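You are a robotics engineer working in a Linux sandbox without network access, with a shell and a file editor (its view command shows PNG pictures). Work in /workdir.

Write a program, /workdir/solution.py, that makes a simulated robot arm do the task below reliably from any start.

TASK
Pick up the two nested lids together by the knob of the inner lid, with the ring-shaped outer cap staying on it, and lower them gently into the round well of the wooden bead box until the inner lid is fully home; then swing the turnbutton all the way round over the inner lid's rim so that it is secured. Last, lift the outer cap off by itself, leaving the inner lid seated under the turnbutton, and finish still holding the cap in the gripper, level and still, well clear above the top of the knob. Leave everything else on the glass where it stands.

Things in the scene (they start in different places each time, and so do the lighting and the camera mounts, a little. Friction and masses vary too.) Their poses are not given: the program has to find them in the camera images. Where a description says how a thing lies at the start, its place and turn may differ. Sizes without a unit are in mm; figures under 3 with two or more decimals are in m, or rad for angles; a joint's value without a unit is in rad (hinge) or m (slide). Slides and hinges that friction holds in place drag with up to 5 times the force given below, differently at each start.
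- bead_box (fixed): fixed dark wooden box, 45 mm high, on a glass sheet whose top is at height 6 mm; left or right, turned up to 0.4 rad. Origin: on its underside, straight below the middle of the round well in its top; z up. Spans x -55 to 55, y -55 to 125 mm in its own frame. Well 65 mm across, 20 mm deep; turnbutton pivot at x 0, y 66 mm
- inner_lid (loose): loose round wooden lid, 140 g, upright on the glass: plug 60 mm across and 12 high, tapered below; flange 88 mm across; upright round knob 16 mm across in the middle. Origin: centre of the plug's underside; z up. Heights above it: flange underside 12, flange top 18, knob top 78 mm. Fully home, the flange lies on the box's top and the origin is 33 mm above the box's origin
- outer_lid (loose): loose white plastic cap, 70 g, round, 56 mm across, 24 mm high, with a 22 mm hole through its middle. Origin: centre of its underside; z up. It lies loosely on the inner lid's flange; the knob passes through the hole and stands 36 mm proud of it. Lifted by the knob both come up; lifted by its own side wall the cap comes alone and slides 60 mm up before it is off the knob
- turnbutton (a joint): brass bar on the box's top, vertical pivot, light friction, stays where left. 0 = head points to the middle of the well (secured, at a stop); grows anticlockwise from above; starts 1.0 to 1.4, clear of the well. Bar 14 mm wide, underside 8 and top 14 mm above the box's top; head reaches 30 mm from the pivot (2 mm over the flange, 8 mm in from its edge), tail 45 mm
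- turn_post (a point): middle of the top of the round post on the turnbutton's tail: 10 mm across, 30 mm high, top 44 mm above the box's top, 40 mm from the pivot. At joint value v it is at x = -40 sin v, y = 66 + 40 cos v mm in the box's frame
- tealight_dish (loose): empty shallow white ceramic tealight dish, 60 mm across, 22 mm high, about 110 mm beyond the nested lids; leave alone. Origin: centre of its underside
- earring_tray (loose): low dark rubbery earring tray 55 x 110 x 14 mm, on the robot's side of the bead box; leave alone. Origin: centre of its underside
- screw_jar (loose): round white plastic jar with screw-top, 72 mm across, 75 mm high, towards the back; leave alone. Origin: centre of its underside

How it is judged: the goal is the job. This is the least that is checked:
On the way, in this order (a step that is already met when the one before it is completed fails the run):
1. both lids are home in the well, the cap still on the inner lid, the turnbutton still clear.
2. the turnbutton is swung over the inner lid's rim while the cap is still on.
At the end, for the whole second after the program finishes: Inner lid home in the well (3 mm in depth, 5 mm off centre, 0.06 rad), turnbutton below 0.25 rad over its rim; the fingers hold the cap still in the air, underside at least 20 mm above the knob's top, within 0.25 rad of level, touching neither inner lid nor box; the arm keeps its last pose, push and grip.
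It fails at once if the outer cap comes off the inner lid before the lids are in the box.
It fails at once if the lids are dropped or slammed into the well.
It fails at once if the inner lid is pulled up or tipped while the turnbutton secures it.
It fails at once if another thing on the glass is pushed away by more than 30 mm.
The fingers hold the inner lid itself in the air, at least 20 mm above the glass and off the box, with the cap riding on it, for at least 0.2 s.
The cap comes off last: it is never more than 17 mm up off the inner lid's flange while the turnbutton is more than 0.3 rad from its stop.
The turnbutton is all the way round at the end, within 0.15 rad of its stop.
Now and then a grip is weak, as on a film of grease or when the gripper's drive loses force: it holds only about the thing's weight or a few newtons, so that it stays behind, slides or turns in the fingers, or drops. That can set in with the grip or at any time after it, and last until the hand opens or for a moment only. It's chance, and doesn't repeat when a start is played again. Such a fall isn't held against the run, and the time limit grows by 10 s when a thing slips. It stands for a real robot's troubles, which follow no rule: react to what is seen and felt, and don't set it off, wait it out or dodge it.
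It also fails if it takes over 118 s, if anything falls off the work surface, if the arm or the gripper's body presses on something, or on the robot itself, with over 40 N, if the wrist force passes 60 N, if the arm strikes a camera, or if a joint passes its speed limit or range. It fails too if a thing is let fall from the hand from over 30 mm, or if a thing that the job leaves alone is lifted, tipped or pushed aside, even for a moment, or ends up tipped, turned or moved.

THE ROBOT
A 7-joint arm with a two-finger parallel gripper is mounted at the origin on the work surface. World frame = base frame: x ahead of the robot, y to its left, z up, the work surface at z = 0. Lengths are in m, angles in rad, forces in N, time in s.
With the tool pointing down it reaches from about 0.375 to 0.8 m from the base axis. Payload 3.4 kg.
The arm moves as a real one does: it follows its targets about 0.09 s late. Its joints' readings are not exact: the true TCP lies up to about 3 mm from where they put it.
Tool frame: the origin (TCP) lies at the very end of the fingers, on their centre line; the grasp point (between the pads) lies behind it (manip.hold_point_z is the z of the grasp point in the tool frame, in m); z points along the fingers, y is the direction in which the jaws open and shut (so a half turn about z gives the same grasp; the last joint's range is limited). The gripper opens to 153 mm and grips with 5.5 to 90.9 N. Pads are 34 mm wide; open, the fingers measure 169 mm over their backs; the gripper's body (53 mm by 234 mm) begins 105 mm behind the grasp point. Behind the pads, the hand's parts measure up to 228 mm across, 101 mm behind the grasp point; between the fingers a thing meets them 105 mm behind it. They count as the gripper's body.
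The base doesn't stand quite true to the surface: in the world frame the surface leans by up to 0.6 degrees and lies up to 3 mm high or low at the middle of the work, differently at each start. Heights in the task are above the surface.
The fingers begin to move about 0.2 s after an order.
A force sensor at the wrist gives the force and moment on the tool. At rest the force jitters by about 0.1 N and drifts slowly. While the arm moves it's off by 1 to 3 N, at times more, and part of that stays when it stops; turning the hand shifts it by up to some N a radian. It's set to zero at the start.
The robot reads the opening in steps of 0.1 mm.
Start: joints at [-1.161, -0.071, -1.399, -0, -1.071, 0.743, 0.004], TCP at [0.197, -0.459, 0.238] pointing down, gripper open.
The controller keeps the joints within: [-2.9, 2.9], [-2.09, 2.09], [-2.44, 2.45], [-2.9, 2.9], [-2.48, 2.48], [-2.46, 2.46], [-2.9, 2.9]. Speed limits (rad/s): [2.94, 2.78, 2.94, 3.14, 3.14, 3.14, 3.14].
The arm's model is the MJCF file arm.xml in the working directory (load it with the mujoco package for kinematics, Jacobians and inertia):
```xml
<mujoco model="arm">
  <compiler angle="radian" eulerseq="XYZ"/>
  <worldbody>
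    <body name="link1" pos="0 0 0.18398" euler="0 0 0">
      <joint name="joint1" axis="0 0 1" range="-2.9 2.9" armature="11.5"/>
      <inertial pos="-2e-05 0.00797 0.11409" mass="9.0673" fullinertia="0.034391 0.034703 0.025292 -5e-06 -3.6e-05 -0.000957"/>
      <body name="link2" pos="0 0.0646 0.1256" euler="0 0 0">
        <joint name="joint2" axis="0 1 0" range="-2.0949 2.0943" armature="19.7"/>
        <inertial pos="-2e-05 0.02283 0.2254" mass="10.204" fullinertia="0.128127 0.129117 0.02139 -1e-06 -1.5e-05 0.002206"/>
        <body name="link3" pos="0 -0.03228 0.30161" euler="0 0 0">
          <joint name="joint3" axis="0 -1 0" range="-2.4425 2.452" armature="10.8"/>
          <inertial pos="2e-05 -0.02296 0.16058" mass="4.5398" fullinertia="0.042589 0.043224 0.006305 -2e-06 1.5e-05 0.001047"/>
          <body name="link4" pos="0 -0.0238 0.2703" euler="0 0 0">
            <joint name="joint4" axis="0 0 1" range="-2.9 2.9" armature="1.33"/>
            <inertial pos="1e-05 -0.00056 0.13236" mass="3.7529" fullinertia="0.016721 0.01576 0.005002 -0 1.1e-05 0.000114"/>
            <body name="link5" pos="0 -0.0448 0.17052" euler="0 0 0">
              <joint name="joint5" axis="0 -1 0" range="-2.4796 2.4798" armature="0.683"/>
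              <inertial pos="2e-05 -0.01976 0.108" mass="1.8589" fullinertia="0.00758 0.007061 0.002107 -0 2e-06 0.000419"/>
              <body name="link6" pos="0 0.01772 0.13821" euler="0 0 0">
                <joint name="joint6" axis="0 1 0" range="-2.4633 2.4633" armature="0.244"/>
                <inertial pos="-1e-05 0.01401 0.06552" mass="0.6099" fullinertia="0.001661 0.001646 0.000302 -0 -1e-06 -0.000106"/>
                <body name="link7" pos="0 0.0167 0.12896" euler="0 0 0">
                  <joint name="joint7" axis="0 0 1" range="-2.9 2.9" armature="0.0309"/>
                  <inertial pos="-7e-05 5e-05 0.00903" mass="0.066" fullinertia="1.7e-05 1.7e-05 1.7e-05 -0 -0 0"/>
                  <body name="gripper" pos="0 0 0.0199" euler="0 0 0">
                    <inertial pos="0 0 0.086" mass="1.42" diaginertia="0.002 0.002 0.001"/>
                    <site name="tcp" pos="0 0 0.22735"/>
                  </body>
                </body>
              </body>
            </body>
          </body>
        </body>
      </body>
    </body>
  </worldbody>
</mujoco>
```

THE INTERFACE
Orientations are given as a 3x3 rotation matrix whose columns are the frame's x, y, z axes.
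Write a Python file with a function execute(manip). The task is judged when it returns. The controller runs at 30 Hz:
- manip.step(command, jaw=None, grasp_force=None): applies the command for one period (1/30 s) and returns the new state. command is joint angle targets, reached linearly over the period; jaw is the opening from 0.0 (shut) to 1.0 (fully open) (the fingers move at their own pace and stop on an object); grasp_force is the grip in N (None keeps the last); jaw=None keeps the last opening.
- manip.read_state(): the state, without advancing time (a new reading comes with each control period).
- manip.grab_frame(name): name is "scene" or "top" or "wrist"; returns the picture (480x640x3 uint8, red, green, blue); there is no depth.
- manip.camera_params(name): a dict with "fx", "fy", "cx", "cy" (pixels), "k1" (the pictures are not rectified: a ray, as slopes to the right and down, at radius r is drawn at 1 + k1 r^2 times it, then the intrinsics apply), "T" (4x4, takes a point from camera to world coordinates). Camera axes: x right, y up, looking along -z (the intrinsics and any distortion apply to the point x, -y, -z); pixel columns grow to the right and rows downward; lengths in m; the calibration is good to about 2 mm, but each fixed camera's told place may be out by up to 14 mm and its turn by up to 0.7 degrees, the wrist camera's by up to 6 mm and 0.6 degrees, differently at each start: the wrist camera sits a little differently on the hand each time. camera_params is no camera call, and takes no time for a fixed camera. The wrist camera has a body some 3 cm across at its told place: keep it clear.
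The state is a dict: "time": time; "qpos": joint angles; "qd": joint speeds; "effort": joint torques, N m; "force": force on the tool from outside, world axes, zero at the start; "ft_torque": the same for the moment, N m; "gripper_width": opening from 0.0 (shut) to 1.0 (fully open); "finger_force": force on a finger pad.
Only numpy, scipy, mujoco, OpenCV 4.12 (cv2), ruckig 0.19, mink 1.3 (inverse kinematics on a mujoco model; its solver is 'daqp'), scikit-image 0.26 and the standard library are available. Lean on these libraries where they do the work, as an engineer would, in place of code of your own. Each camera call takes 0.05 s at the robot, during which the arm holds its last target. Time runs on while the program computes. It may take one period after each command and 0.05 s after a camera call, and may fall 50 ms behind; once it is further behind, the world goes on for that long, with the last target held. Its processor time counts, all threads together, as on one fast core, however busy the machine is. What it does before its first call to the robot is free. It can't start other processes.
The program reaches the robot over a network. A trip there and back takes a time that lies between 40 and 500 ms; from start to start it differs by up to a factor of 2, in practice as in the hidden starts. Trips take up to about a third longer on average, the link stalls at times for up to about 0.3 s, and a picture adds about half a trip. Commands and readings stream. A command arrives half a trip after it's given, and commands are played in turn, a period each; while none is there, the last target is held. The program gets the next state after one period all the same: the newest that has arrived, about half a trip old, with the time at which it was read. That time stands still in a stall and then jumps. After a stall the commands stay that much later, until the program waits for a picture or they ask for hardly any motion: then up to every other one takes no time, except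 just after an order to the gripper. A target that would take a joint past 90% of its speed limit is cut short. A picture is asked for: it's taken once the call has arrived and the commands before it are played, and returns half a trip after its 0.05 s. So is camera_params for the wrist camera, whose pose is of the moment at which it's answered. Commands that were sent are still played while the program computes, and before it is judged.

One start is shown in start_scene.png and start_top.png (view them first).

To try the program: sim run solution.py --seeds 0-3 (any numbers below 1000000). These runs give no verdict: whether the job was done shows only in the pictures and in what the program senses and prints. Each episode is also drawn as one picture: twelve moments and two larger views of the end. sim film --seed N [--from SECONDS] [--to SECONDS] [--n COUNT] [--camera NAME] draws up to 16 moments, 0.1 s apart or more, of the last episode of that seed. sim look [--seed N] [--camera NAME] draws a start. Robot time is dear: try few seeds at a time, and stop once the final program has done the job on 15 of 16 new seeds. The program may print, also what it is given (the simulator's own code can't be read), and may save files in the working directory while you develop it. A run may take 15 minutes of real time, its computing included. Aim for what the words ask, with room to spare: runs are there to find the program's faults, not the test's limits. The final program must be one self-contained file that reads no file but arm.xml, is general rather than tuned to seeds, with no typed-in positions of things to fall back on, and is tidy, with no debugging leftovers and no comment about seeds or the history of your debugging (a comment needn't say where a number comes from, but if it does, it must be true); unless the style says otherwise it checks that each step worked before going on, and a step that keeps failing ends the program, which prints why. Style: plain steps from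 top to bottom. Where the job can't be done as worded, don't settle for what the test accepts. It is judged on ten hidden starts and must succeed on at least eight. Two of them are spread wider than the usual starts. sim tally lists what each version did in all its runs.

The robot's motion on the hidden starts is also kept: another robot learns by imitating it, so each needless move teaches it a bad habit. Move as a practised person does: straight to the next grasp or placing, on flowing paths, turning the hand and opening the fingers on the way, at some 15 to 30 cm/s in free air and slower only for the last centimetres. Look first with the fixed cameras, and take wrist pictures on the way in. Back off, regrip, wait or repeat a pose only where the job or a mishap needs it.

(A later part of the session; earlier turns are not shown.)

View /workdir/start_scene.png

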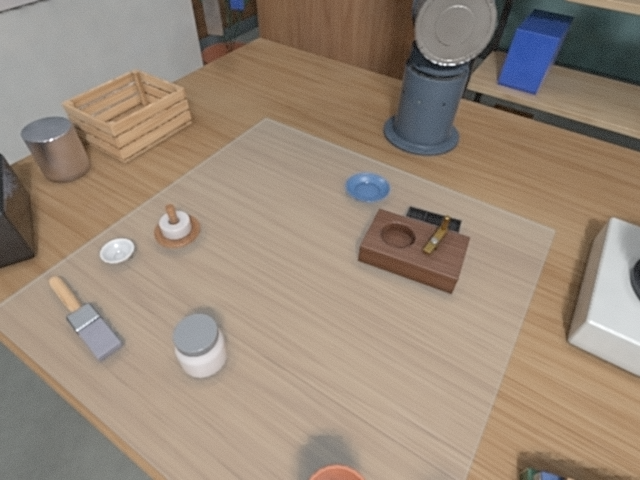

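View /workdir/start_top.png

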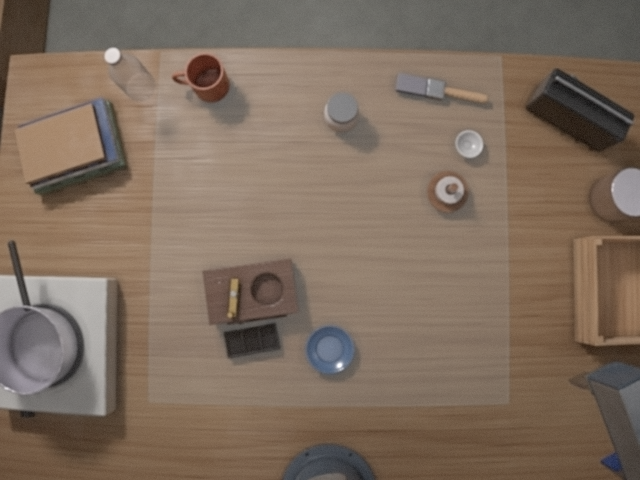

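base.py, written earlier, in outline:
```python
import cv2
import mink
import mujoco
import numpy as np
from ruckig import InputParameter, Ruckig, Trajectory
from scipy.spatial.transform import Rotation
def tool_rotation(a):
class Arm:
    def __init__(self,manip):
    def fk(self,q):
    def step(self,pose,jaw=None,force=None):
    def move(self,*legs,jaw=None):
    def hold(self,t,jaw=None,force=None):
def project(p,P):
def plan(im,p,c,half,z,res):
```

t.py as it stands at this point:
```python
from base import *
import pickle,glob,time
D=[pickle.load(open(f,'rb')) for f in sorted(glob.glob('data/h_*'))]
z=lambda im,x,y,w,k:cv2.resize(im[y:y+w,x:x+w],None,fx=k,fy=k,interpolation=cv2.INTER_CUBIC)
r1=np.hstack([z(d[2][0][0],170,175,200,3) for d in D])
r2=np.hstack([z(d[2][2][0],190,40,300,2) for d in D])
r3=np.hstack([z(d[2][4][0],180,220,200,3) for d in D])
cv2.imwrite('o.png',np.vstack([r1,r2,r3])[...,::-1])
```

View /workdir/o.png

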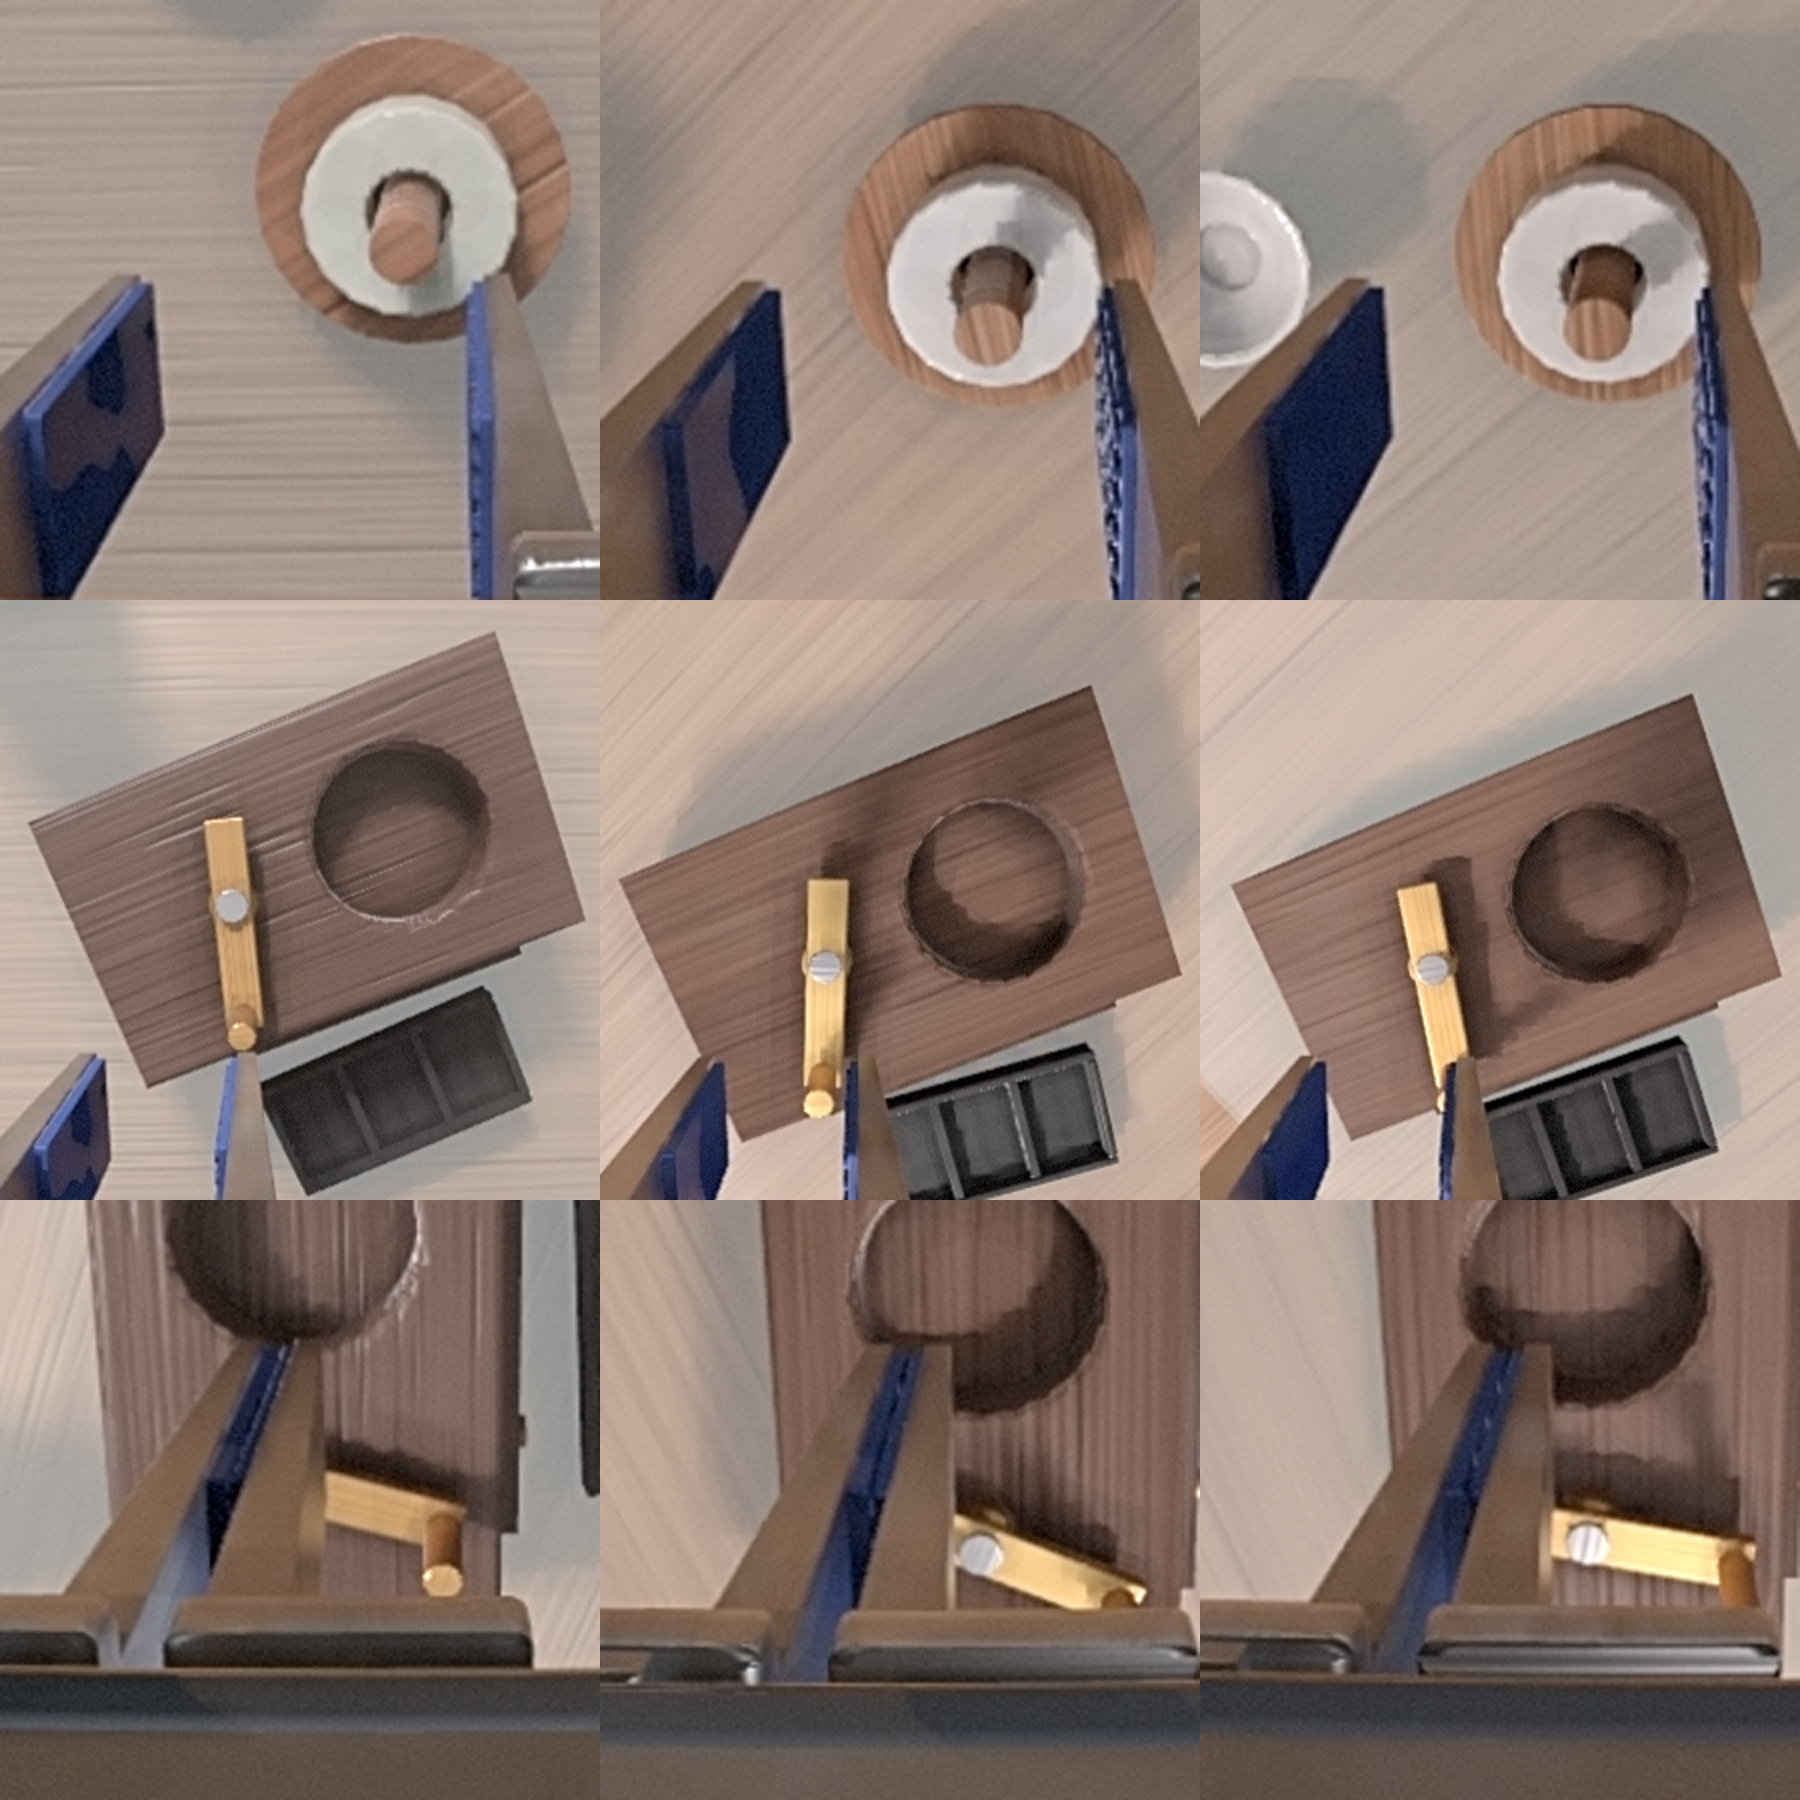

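```bash
cd /workdir; cat > vis.py <<'E'
import cv2
import numpy as np
from scipy.optimize import least_squares
from scipy.spatial.transform import Rotation
PAD_HALF,PAD_LENGTH,PAD_THICK=.017,.045,.0025
def frame(place, yaw=0.0):
    T = np.eye(4)
    T[:3, :3] = Rotation.from_rotvec([0, 0, yaw]).as_matrix()
    T[:3, 3] = place
    return T
def apply(T, points):
    return np.asarray(points) @ T[:3, :3].T + T[:3, 3]
def yaw_of(T):
    return np.arctan2(T[1, 0], T[0, 0])
class View:
    def __init__(self, image, camera):
        self.camera = camera
        self.eye = camera["T"][:3, 3]
        self.rgb = image.astype(np.float32)
        r, g, b = cv2.split(cv2.log(cv2.GaussianBlur(self.rgb, (0, 0), 0.8) + 4))
        self.warm = r - b
        self.dark_red = r - 1.2 * g
        self.brass = (np.exp(g) - np.exp(b)) / 100
        self.clear = np.ones(image.shape[:2], np.uint8)
    def project(self, points):
        c = self.camera
        p = (points - self.eye) @ c["T"][:3, :3]
        x, y = -p[..., 0] / p[..., 2], p[..., 1] / p[..., 2]
        k = 1 + c["k1"] * np.minimum(x * x + y * y, 1.5)
        return np.stack([c["fx"] * k * x + c["cx"], c["fy"] * k * y + c["cy"]], -1)
    def hide(self, points):
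        hull = cv2.convexHull(self.project(points).round().astype(np.int32))
        cv2.fillConvexPoly(self.clear, hull, 0)
        cv2.polylines(self.clear, [hull], True, 0, 7)
    def sees(self, pixels):
        return cv2.remap(self.clear, pixels.astype(np.float32).reshape(-1, 1, 2), None, cv2.INTER_NEAREST).reshape(pixels.shape[:-1]) > 0
def sample(channel, pixels):
    return cv2.remap(channel, pixels.astype(np.float32), None, cv2.INTER_LINEAR, borderMode=cv2.BORDER_REPLICATE)
def line(a, b, n):
    """rows: point, tangent"""
    a, b = np.array(a, float), np.array(b, float)
    s = (np.arange(n)[:, None] + 0.5) / n
    return np.hstack([a + s * (b - a), np.tile((b - a) / np.linalg.norm(b - a), (n, 1))])
def circle(radius, z, n):
    a = np.arange(n) * 2 * np.pi / n
    c, s = np.cos(a), np.sin(a)
    return np.column_stack([radius * c, radius * s, np.full(n, z), -s, c, 0 * a])
def rectangle(x0, x1, y0, y1, z, n):
    c = [(x0, y0, z), (x1, y0, z), (x1, y1, z), (x0, y1, z)]
    return np.vstack([line(c[i], c[(i + 1) % 4], n) for i in range(4)])
def facing(rim, eye):
    return np.sum(np.cross(rim[:, 3:], [0, 0, 1]) * (eye - rim[:, :3]), 1) > 0
def prism(rim, bottom, eye):
    rim = rim.copy()
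    rim[facing(rim, eye), 2] = bottom
    return rim
def box_outline(eye):
    return prism(rectangle(-.055, .055, -.055, .125, .045, 30), 0, eye)
def bar_outline(eye):
    rim = prism(rectangle(-.007, .007, -.030, .045, .014, 20), .008, eye)
    return np.vstack([rim[:20:4],rim[20:40],rim[60:]])
def cap_outline(eye):
    return prism(circle(.028, .024, 60), 0, eye)
def lid_outline(eye):
    top = circle(.008, .078, 24)
    side = .008 * np.array([-eye[1], eye[0]]) / np.hypot(*eye[:2])
    return np.vstack([prism(circle(.044, .018, 72), .012, eye), top[~facing(top, eye)],
                      line([*-side, .078], [*-side, .06], 3), line([*side, .06], [*side, .078], 3)])
def pads_outline(w):
    h,L=PAD_HALF,PAD_LENGTH
    y=w/2;t=y+PAD_THICK
    return np.vstack([line([-h,y,0],[h,y,0],15),line([h,y,0],[h,y,-L/2],15),line([-h,t,-L],[-h,t,0],15),
      line([h,-y,0],[-h,-y,0],15),line([h,-y,-L/2],[h,-y,0],15),line([-h,-t,0],[-h,-t,-L],15)])
def fit(view, channel, outline, guess, spread, reaches=(10, 5, 3), masked=True):
    def moved(d):
        T = guess.copy()
        T[:3, :3] = Rotation.from_rotvec(d[3:] * spread[3:]).as_matrix() @ guess[:3, :3]
        T[:3, 3] += d[:3] * spread[:3]
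        return T
    spread = np.array(spread); d = np.zeros(6)
    for reach in (*reaches, 0):
        T = moved(d)
        edge = outline(apply(np.linalg.inv(T), view.eye))
        pixels = view.project(apply(T, edge[:, :3]))
        along = view.project(apply(T, edge[:, :3] + 1e-4 * edge[:, 3:])) - pixels
        out = along[:, ::-1] * [-1, 1] / np.linalg.norm(along, axis=1, keepdims=True)
        seen = view.sees(pixels) if masked else np.ones(len(pixels),bool)
        if seen.sum() < 12:
            return guess, 0.0
        points, pixels, out = edge[seen, :3], pixels[seen], out[seen]
        span = reach or 2
        steps = np.arange(-span - 1, span + 1.01, 0.25)
        rays = pixels[:, None] + steps[:, None] * out[:, None]
        profile = sample(channel, rays)
        drop = profile[:, :-8] - profile[:, 8:]
        steps = steps[4:-4]
        if reach:
            strength = drop * np.exp(-0.5 * (steps / span) ** 2)
        else:
            colour = sample(view.rgb, rays)
            strength = np.linalg.norm(colour[:, 1:-7] - colour[:, 7:-1], axis=2)
        peak = strength.argmax(1)
        good = (drop[np.arange(len(peak)), peak] > 0.03) & (abs(steps[peak]) < span)
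        found = pixels + steps[peak, None] * out
        def misses(d):
            return np.sum((view.project(apply(moved(d), points)) - found) * out, 1)
        def residuals(d):
            e = misses(d)[good] / max(0.7, reach / 4)
            return np.r_[np.sign(e) * np.sqrt(np.log1p(e * e)), d]
        d = least_squares(residuals, d, method="lm", max_nfev=40, xtol=1e-3, ftol=1e-3).x
    view.dbg=getattr(view,'dbg',[])+[(view.project(apply(moved(d),points)),found,good,misses(d))]
    return moved(d), np.mean(good & (abs(misses(d)) < 1.0))
def draw(view,x=150,y=60,w=340,k=2):
    im=cv2.resize(view.rgb.astype(np.uint8)[y:y+w,x:x+w],None,fx=k,fy=k,interpolation=cv2.INTER_CUBIC)
    im[cv2.resize(view.clear[y:y+w,x:x+w],None,fx=k,fy=k,interpolation=0)==0]//=np.array([1,1,1],np.uint8)
    for p,f,g,e in getattr(view,'dbg',[]):
        for a,gg,ee in zip(p,g,e):
            cv2.circle(im,tuple((((a-[x,y]+.5)*k-.5)*16).astype(int)),20,(0,255,0) if gg and abs(ee)<1 else (255,0,0),-1,cv2.LINE_AA,4)
    return im
E
cat > t.py <<'E'
from base import *
from vis import *
import pickle,glob,time
np.set_printoptions(precision=2,suppress=True,linewidth=200)
D=[pickle.load(open(f,'rb')) for f in sorted(glob.glob('data/h_*'))]
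R=[]
for d in D:
  r=[]
  for k in (0,1,3):
    im,cam,pose,s=d[2][k]; v=View(im,cam)
    H=np.eye(4);H[:3,:3]=tool_rotation(pose[3]);H[:3,3]=pose[:3]
    w=s['gripper_width']*.153
    t=time.time()
    T,sc=fit(v,-v.warm,lambda e:pads_outline(w),H,[.004]*3+[.005]*3,(20,10,5,3))
    E=np.linalg.inv(H)@T
    print(k,E[:3,3]*1000,Rotation.from_matrix(E[:3,:3]).as_rotvec()*57,sc,time.time()-t,v.dbg[0][3].reshape(6,15).mean(1))
    r.append(draw(v,130,230,260,2))
  R.append(np.hstack(r))
cv2.imwrite('o.png',np.vstack(R)[...,::-1])
E
python t.py
```

View /workdir/o.png

```text
0 [ 2.47 -0.8   2.14] [ 0.02 -0.01 -0.13] 0.23333333333333334 0.03266501426696777 [-0.47  0.26  0.76  0.91  0.3   0.18]
1 [12.77 -0.8   4.39] [ 0.16  0.02 -0.18] 0.37777777777777777 0.02333545684814453 [ 4.37  0.31  0.37  0.84 -0.15  0.5 ]
3 [ 1.39 -1.42  1.71] [-0.07  0.02 -0.23] 0.2222222222222222 0.022669076919555664 [ 0.52  0.48 -0.51  0.16 -0.66 -0.77]
0 [-8.22 -7.48  3.75] [ 0.11 -0.06 -0.11] 0.24444444444444444 0.026024818420410156 [ 1.11 -0.48  0.19  1.75 -0.06 -0.1 ]
1 [ 3.63 -7.26 -6.31] [-0.24  0.02 -0.27] 0.26666666666666666 0.014438629150390625 [-1.22 -0.89  1.    1.13 -0.88  0.53]
3 [12.05  2.45 -0.01] [ 0.   -0.17 -0.05] 0.23333333333333334 0.015732288360595703 [ 4.02 -1.92 -0.01  0.14  0.07  0.35]
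0 [-7.05 -6.29  6.46] [-0.29  0.01 -0.06] 0.2111111111111111 0.015444278717041016 [-0.17  0.12 -0.89  1.1   0.36 -0.11]
1 [-4.22 -4.19  1.35] [0.07 0.04 0.12] 0.2777777777777778 0.015077829360961914 [-0.5   0.45  0.46 -0.3  -0.39  0.01]
3 [ 2.96  3.1  -0.03] [ 0.29  0.16 -0.11] 0.25555555555555554 0.014254093170166016 [ 1.54  2.1  -0.18 -0.34 -0.35  0.48]
```

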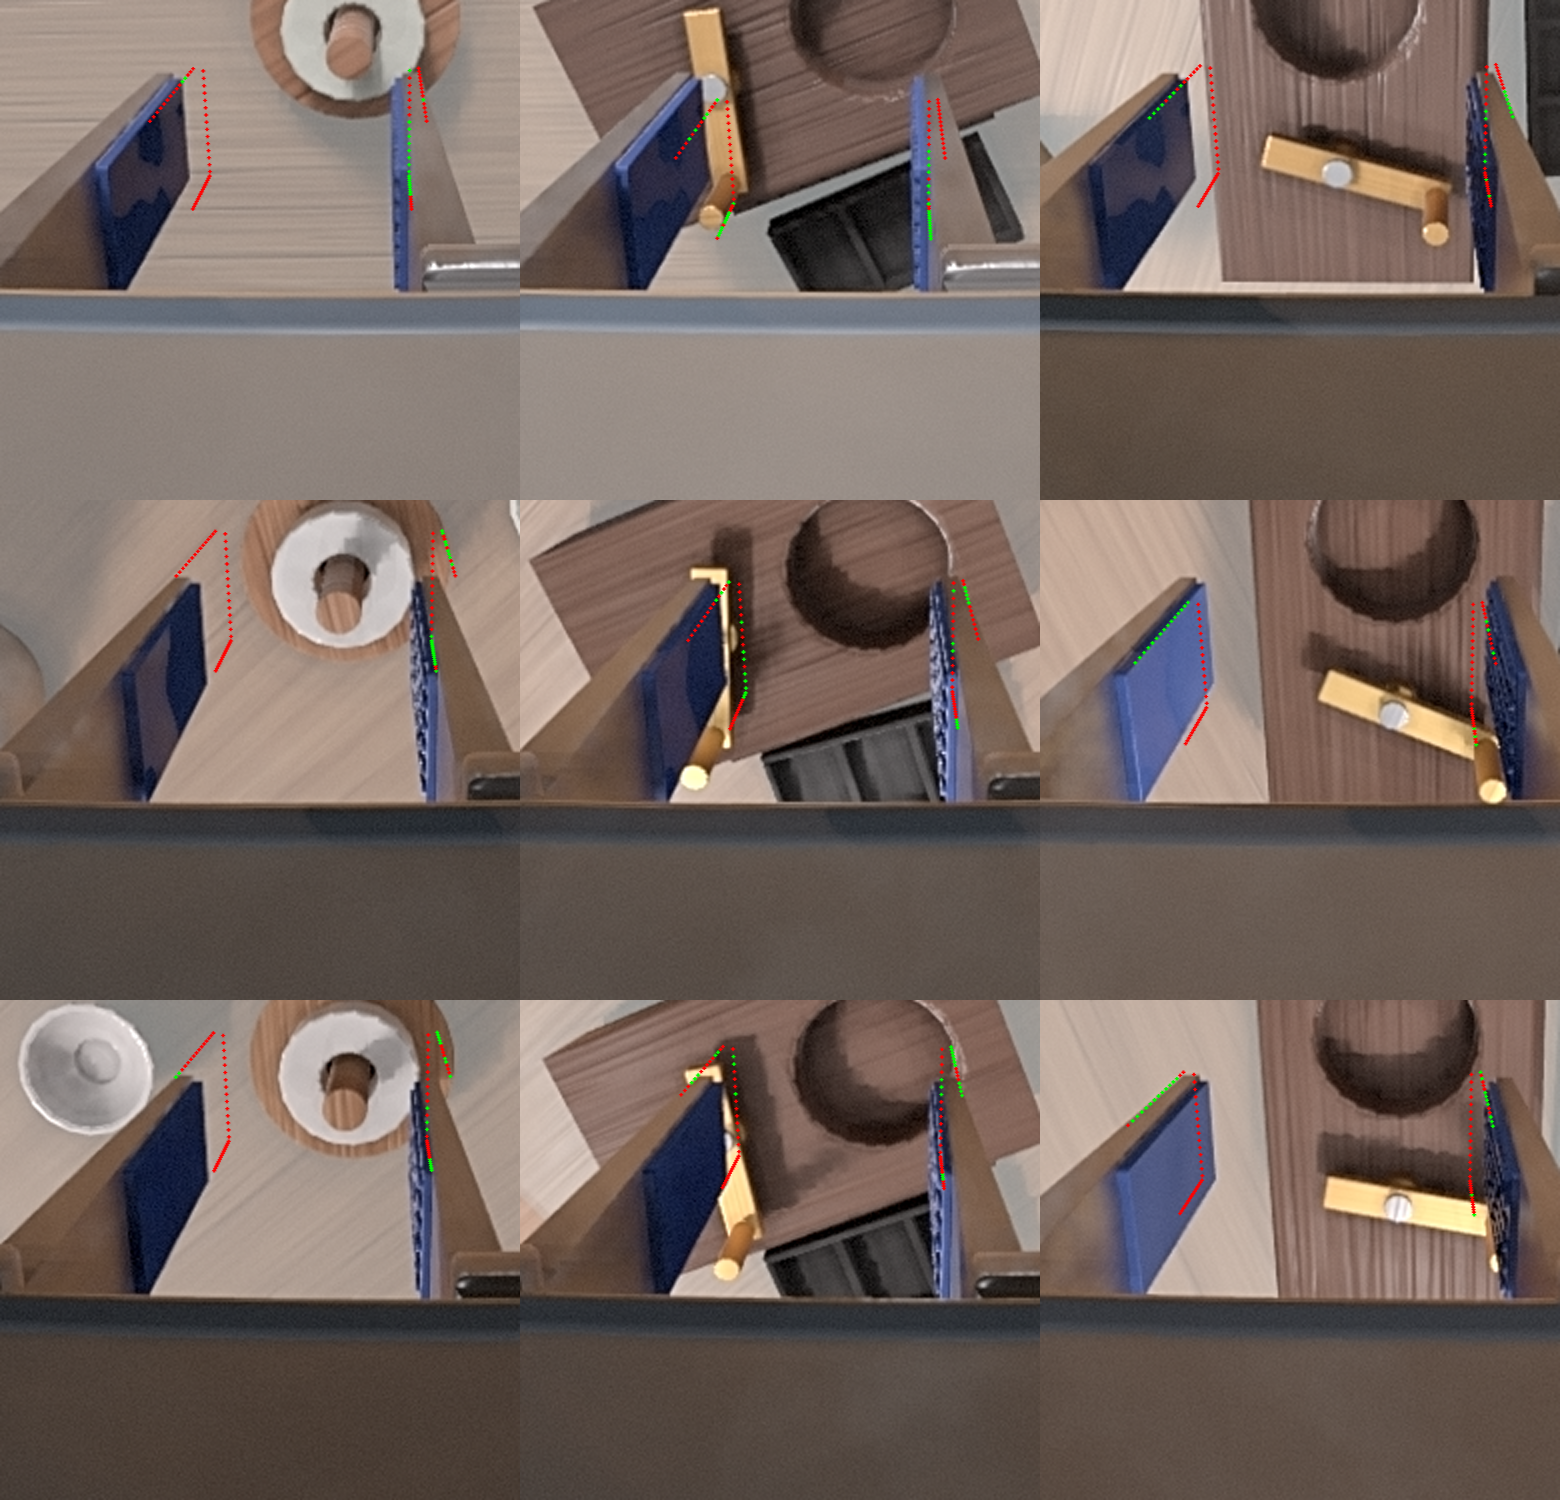

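```bash
cd /workdir; python - <<'E'
s=open('vis.py').read()
a=s.index('    return np.vstack([line([-h,y,0]');b=s.index('def fit')
s=s[:a]+'''    return np.vstack([line([h,y,0],[-h,y,0],15),line([h,y,-.04],[h,y,0],15),line([-h,t,0],[-h,t,-L],15),
      line([-h,-y,0],[h,-y,0],15),line([h,-y,0],[h,-y,-.04],15),line([-h,-t,-L],[-h,-t,0],15)])
'''+s[b:]
s=s.replace('.017,.045,','.017,.06,')
open('vis.py','w').write(s)
E
python t.py
```

View /workdir/o.png

```text
0 [ 2.25  4.36 -2.55] [-0.3  -0.03  0.5 ] 0.7444444444444445 0.024377822875976562 [-0.08  0.25  1.1  -0.35 -0.   -0.38]
1 [ 3.01  4.54 -1.78] [-0.34 -0.18  0.66] 0.7666666666666667 0.024480581283569336 [ 0.15  0.51  0.51 -0.04  0.05 -0.32]
3 [ 4.16  4.17 -2.8 ] [-0.19 -0.   -0.08] 0.7555555555555555 0.021210908889770508 [0.32 0.51 0.13 0.47 0.64 0.12]
0 [ 4.56 -1.47 -5.06] [-0.25  0.05 -0.32] 0.6333333333333333 0.013435602188110352 [ 0.3   1.75 -0.59  0.3   0.41  0.26]
1 [ 3.9  -1.16  2.12] [-0.23  0.04  0.16] 0.5888888888888889 0.01395416259765625 [-0.07  0.75  0.35  0.44  0.12  1.2 ]
3 [ 3.56 -1.54 -4.11] [-0.33 -0.04 -0.4 ] 0.6555555555555556 0.015590190887451172 [ 0.26  1.02  0.22 -0.32  0.32  0.11]
0 [ 5.4  -1.13 -1.8 ] [0.19 0.05 0.14] 0.7222222222222222 0.01422262191772461 [ 0.29  0.22 -0.05  0.78  0.87 -0.03]
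1 [ 4.8  -0.59 -0.07] [-0.07 -0.08  0.47] 0.43333333333333335 0.016864538192749023 [0.06 0.76 0.39 0.78 0.01 1.24]
3 [ 5.29 -1.35 -1.49] [ 0.24 -0.09 -0.01] 0.45555555555555555 0.013209819793701172 [ 0.2   1.87 -1.23  0.15 -0.32  0.05]
```

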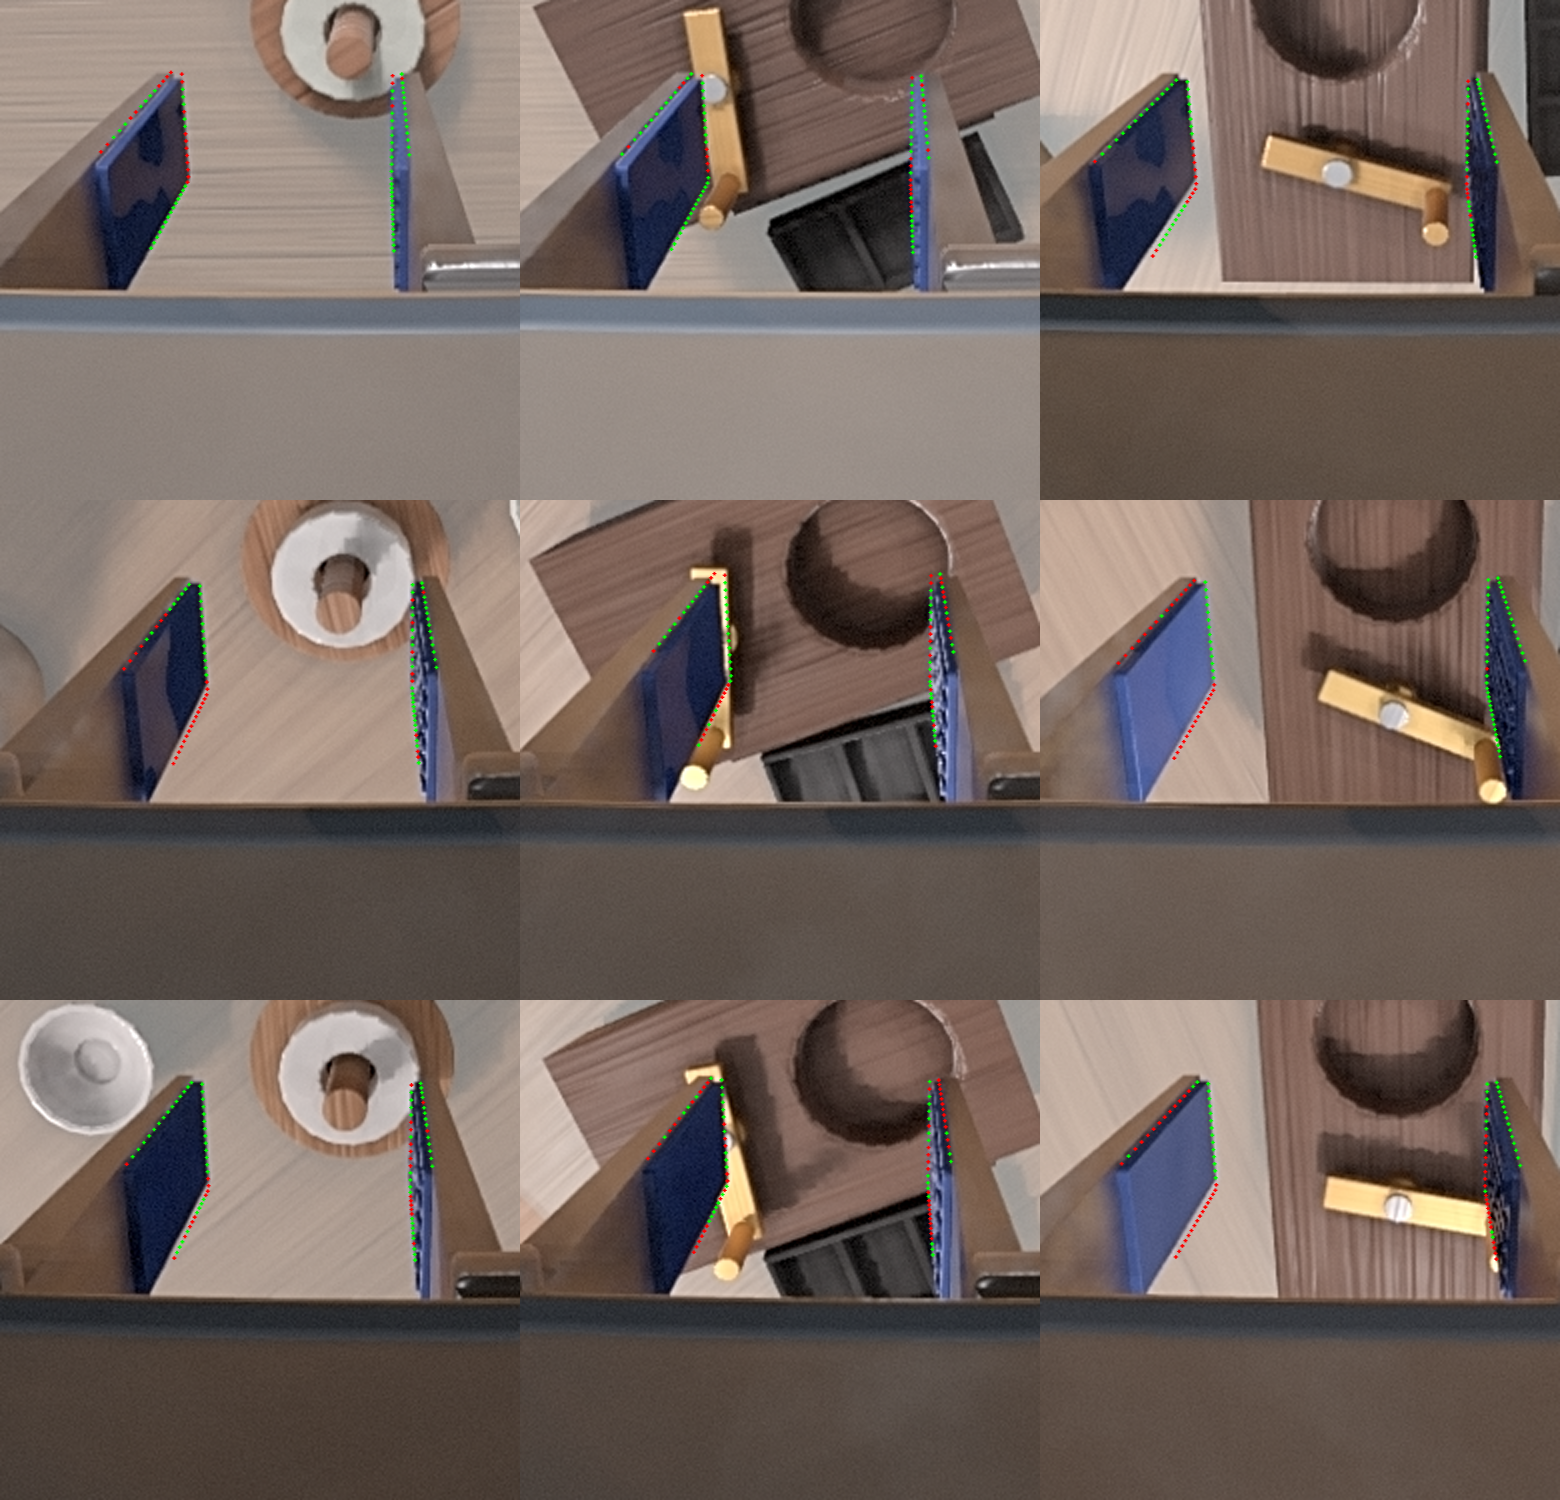

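```bash
cd /workdir; cat > t2.py <<'E'
from base import *
import pickle,glob,time
P=[pickle.load(open(f,'rb')) for f in sorted(glob.glob('data/p_*'))]
D=[pickle.load(open(f,'rb')) for f in sorted(glob.glob('data/h_*'))]
z=lambda im,x,y,w,h,k:cv2.resize(im[y:y+h,x:x+w],None,fx=k,fy=k,interpolation=cv2.INTER_CUBIC)
r=[np.hstack([z(d['wrist'],50,250,120,130,4),z(d['wrist'],380,250,100,130,4)]) for d in P[:4]]
r+=[np.hstack([z(d[2][3][0],120,250,120,130,4),z(d[2][3][0],310,250,100,130,4)]) for d in D[:2]]
cv2.imwrite('o.png',np.vstack([np.hstack(r[i:i+2]) for i in (0,2,4)])[...,::-1])
E
python t2.py
```

View /workdir/o.png

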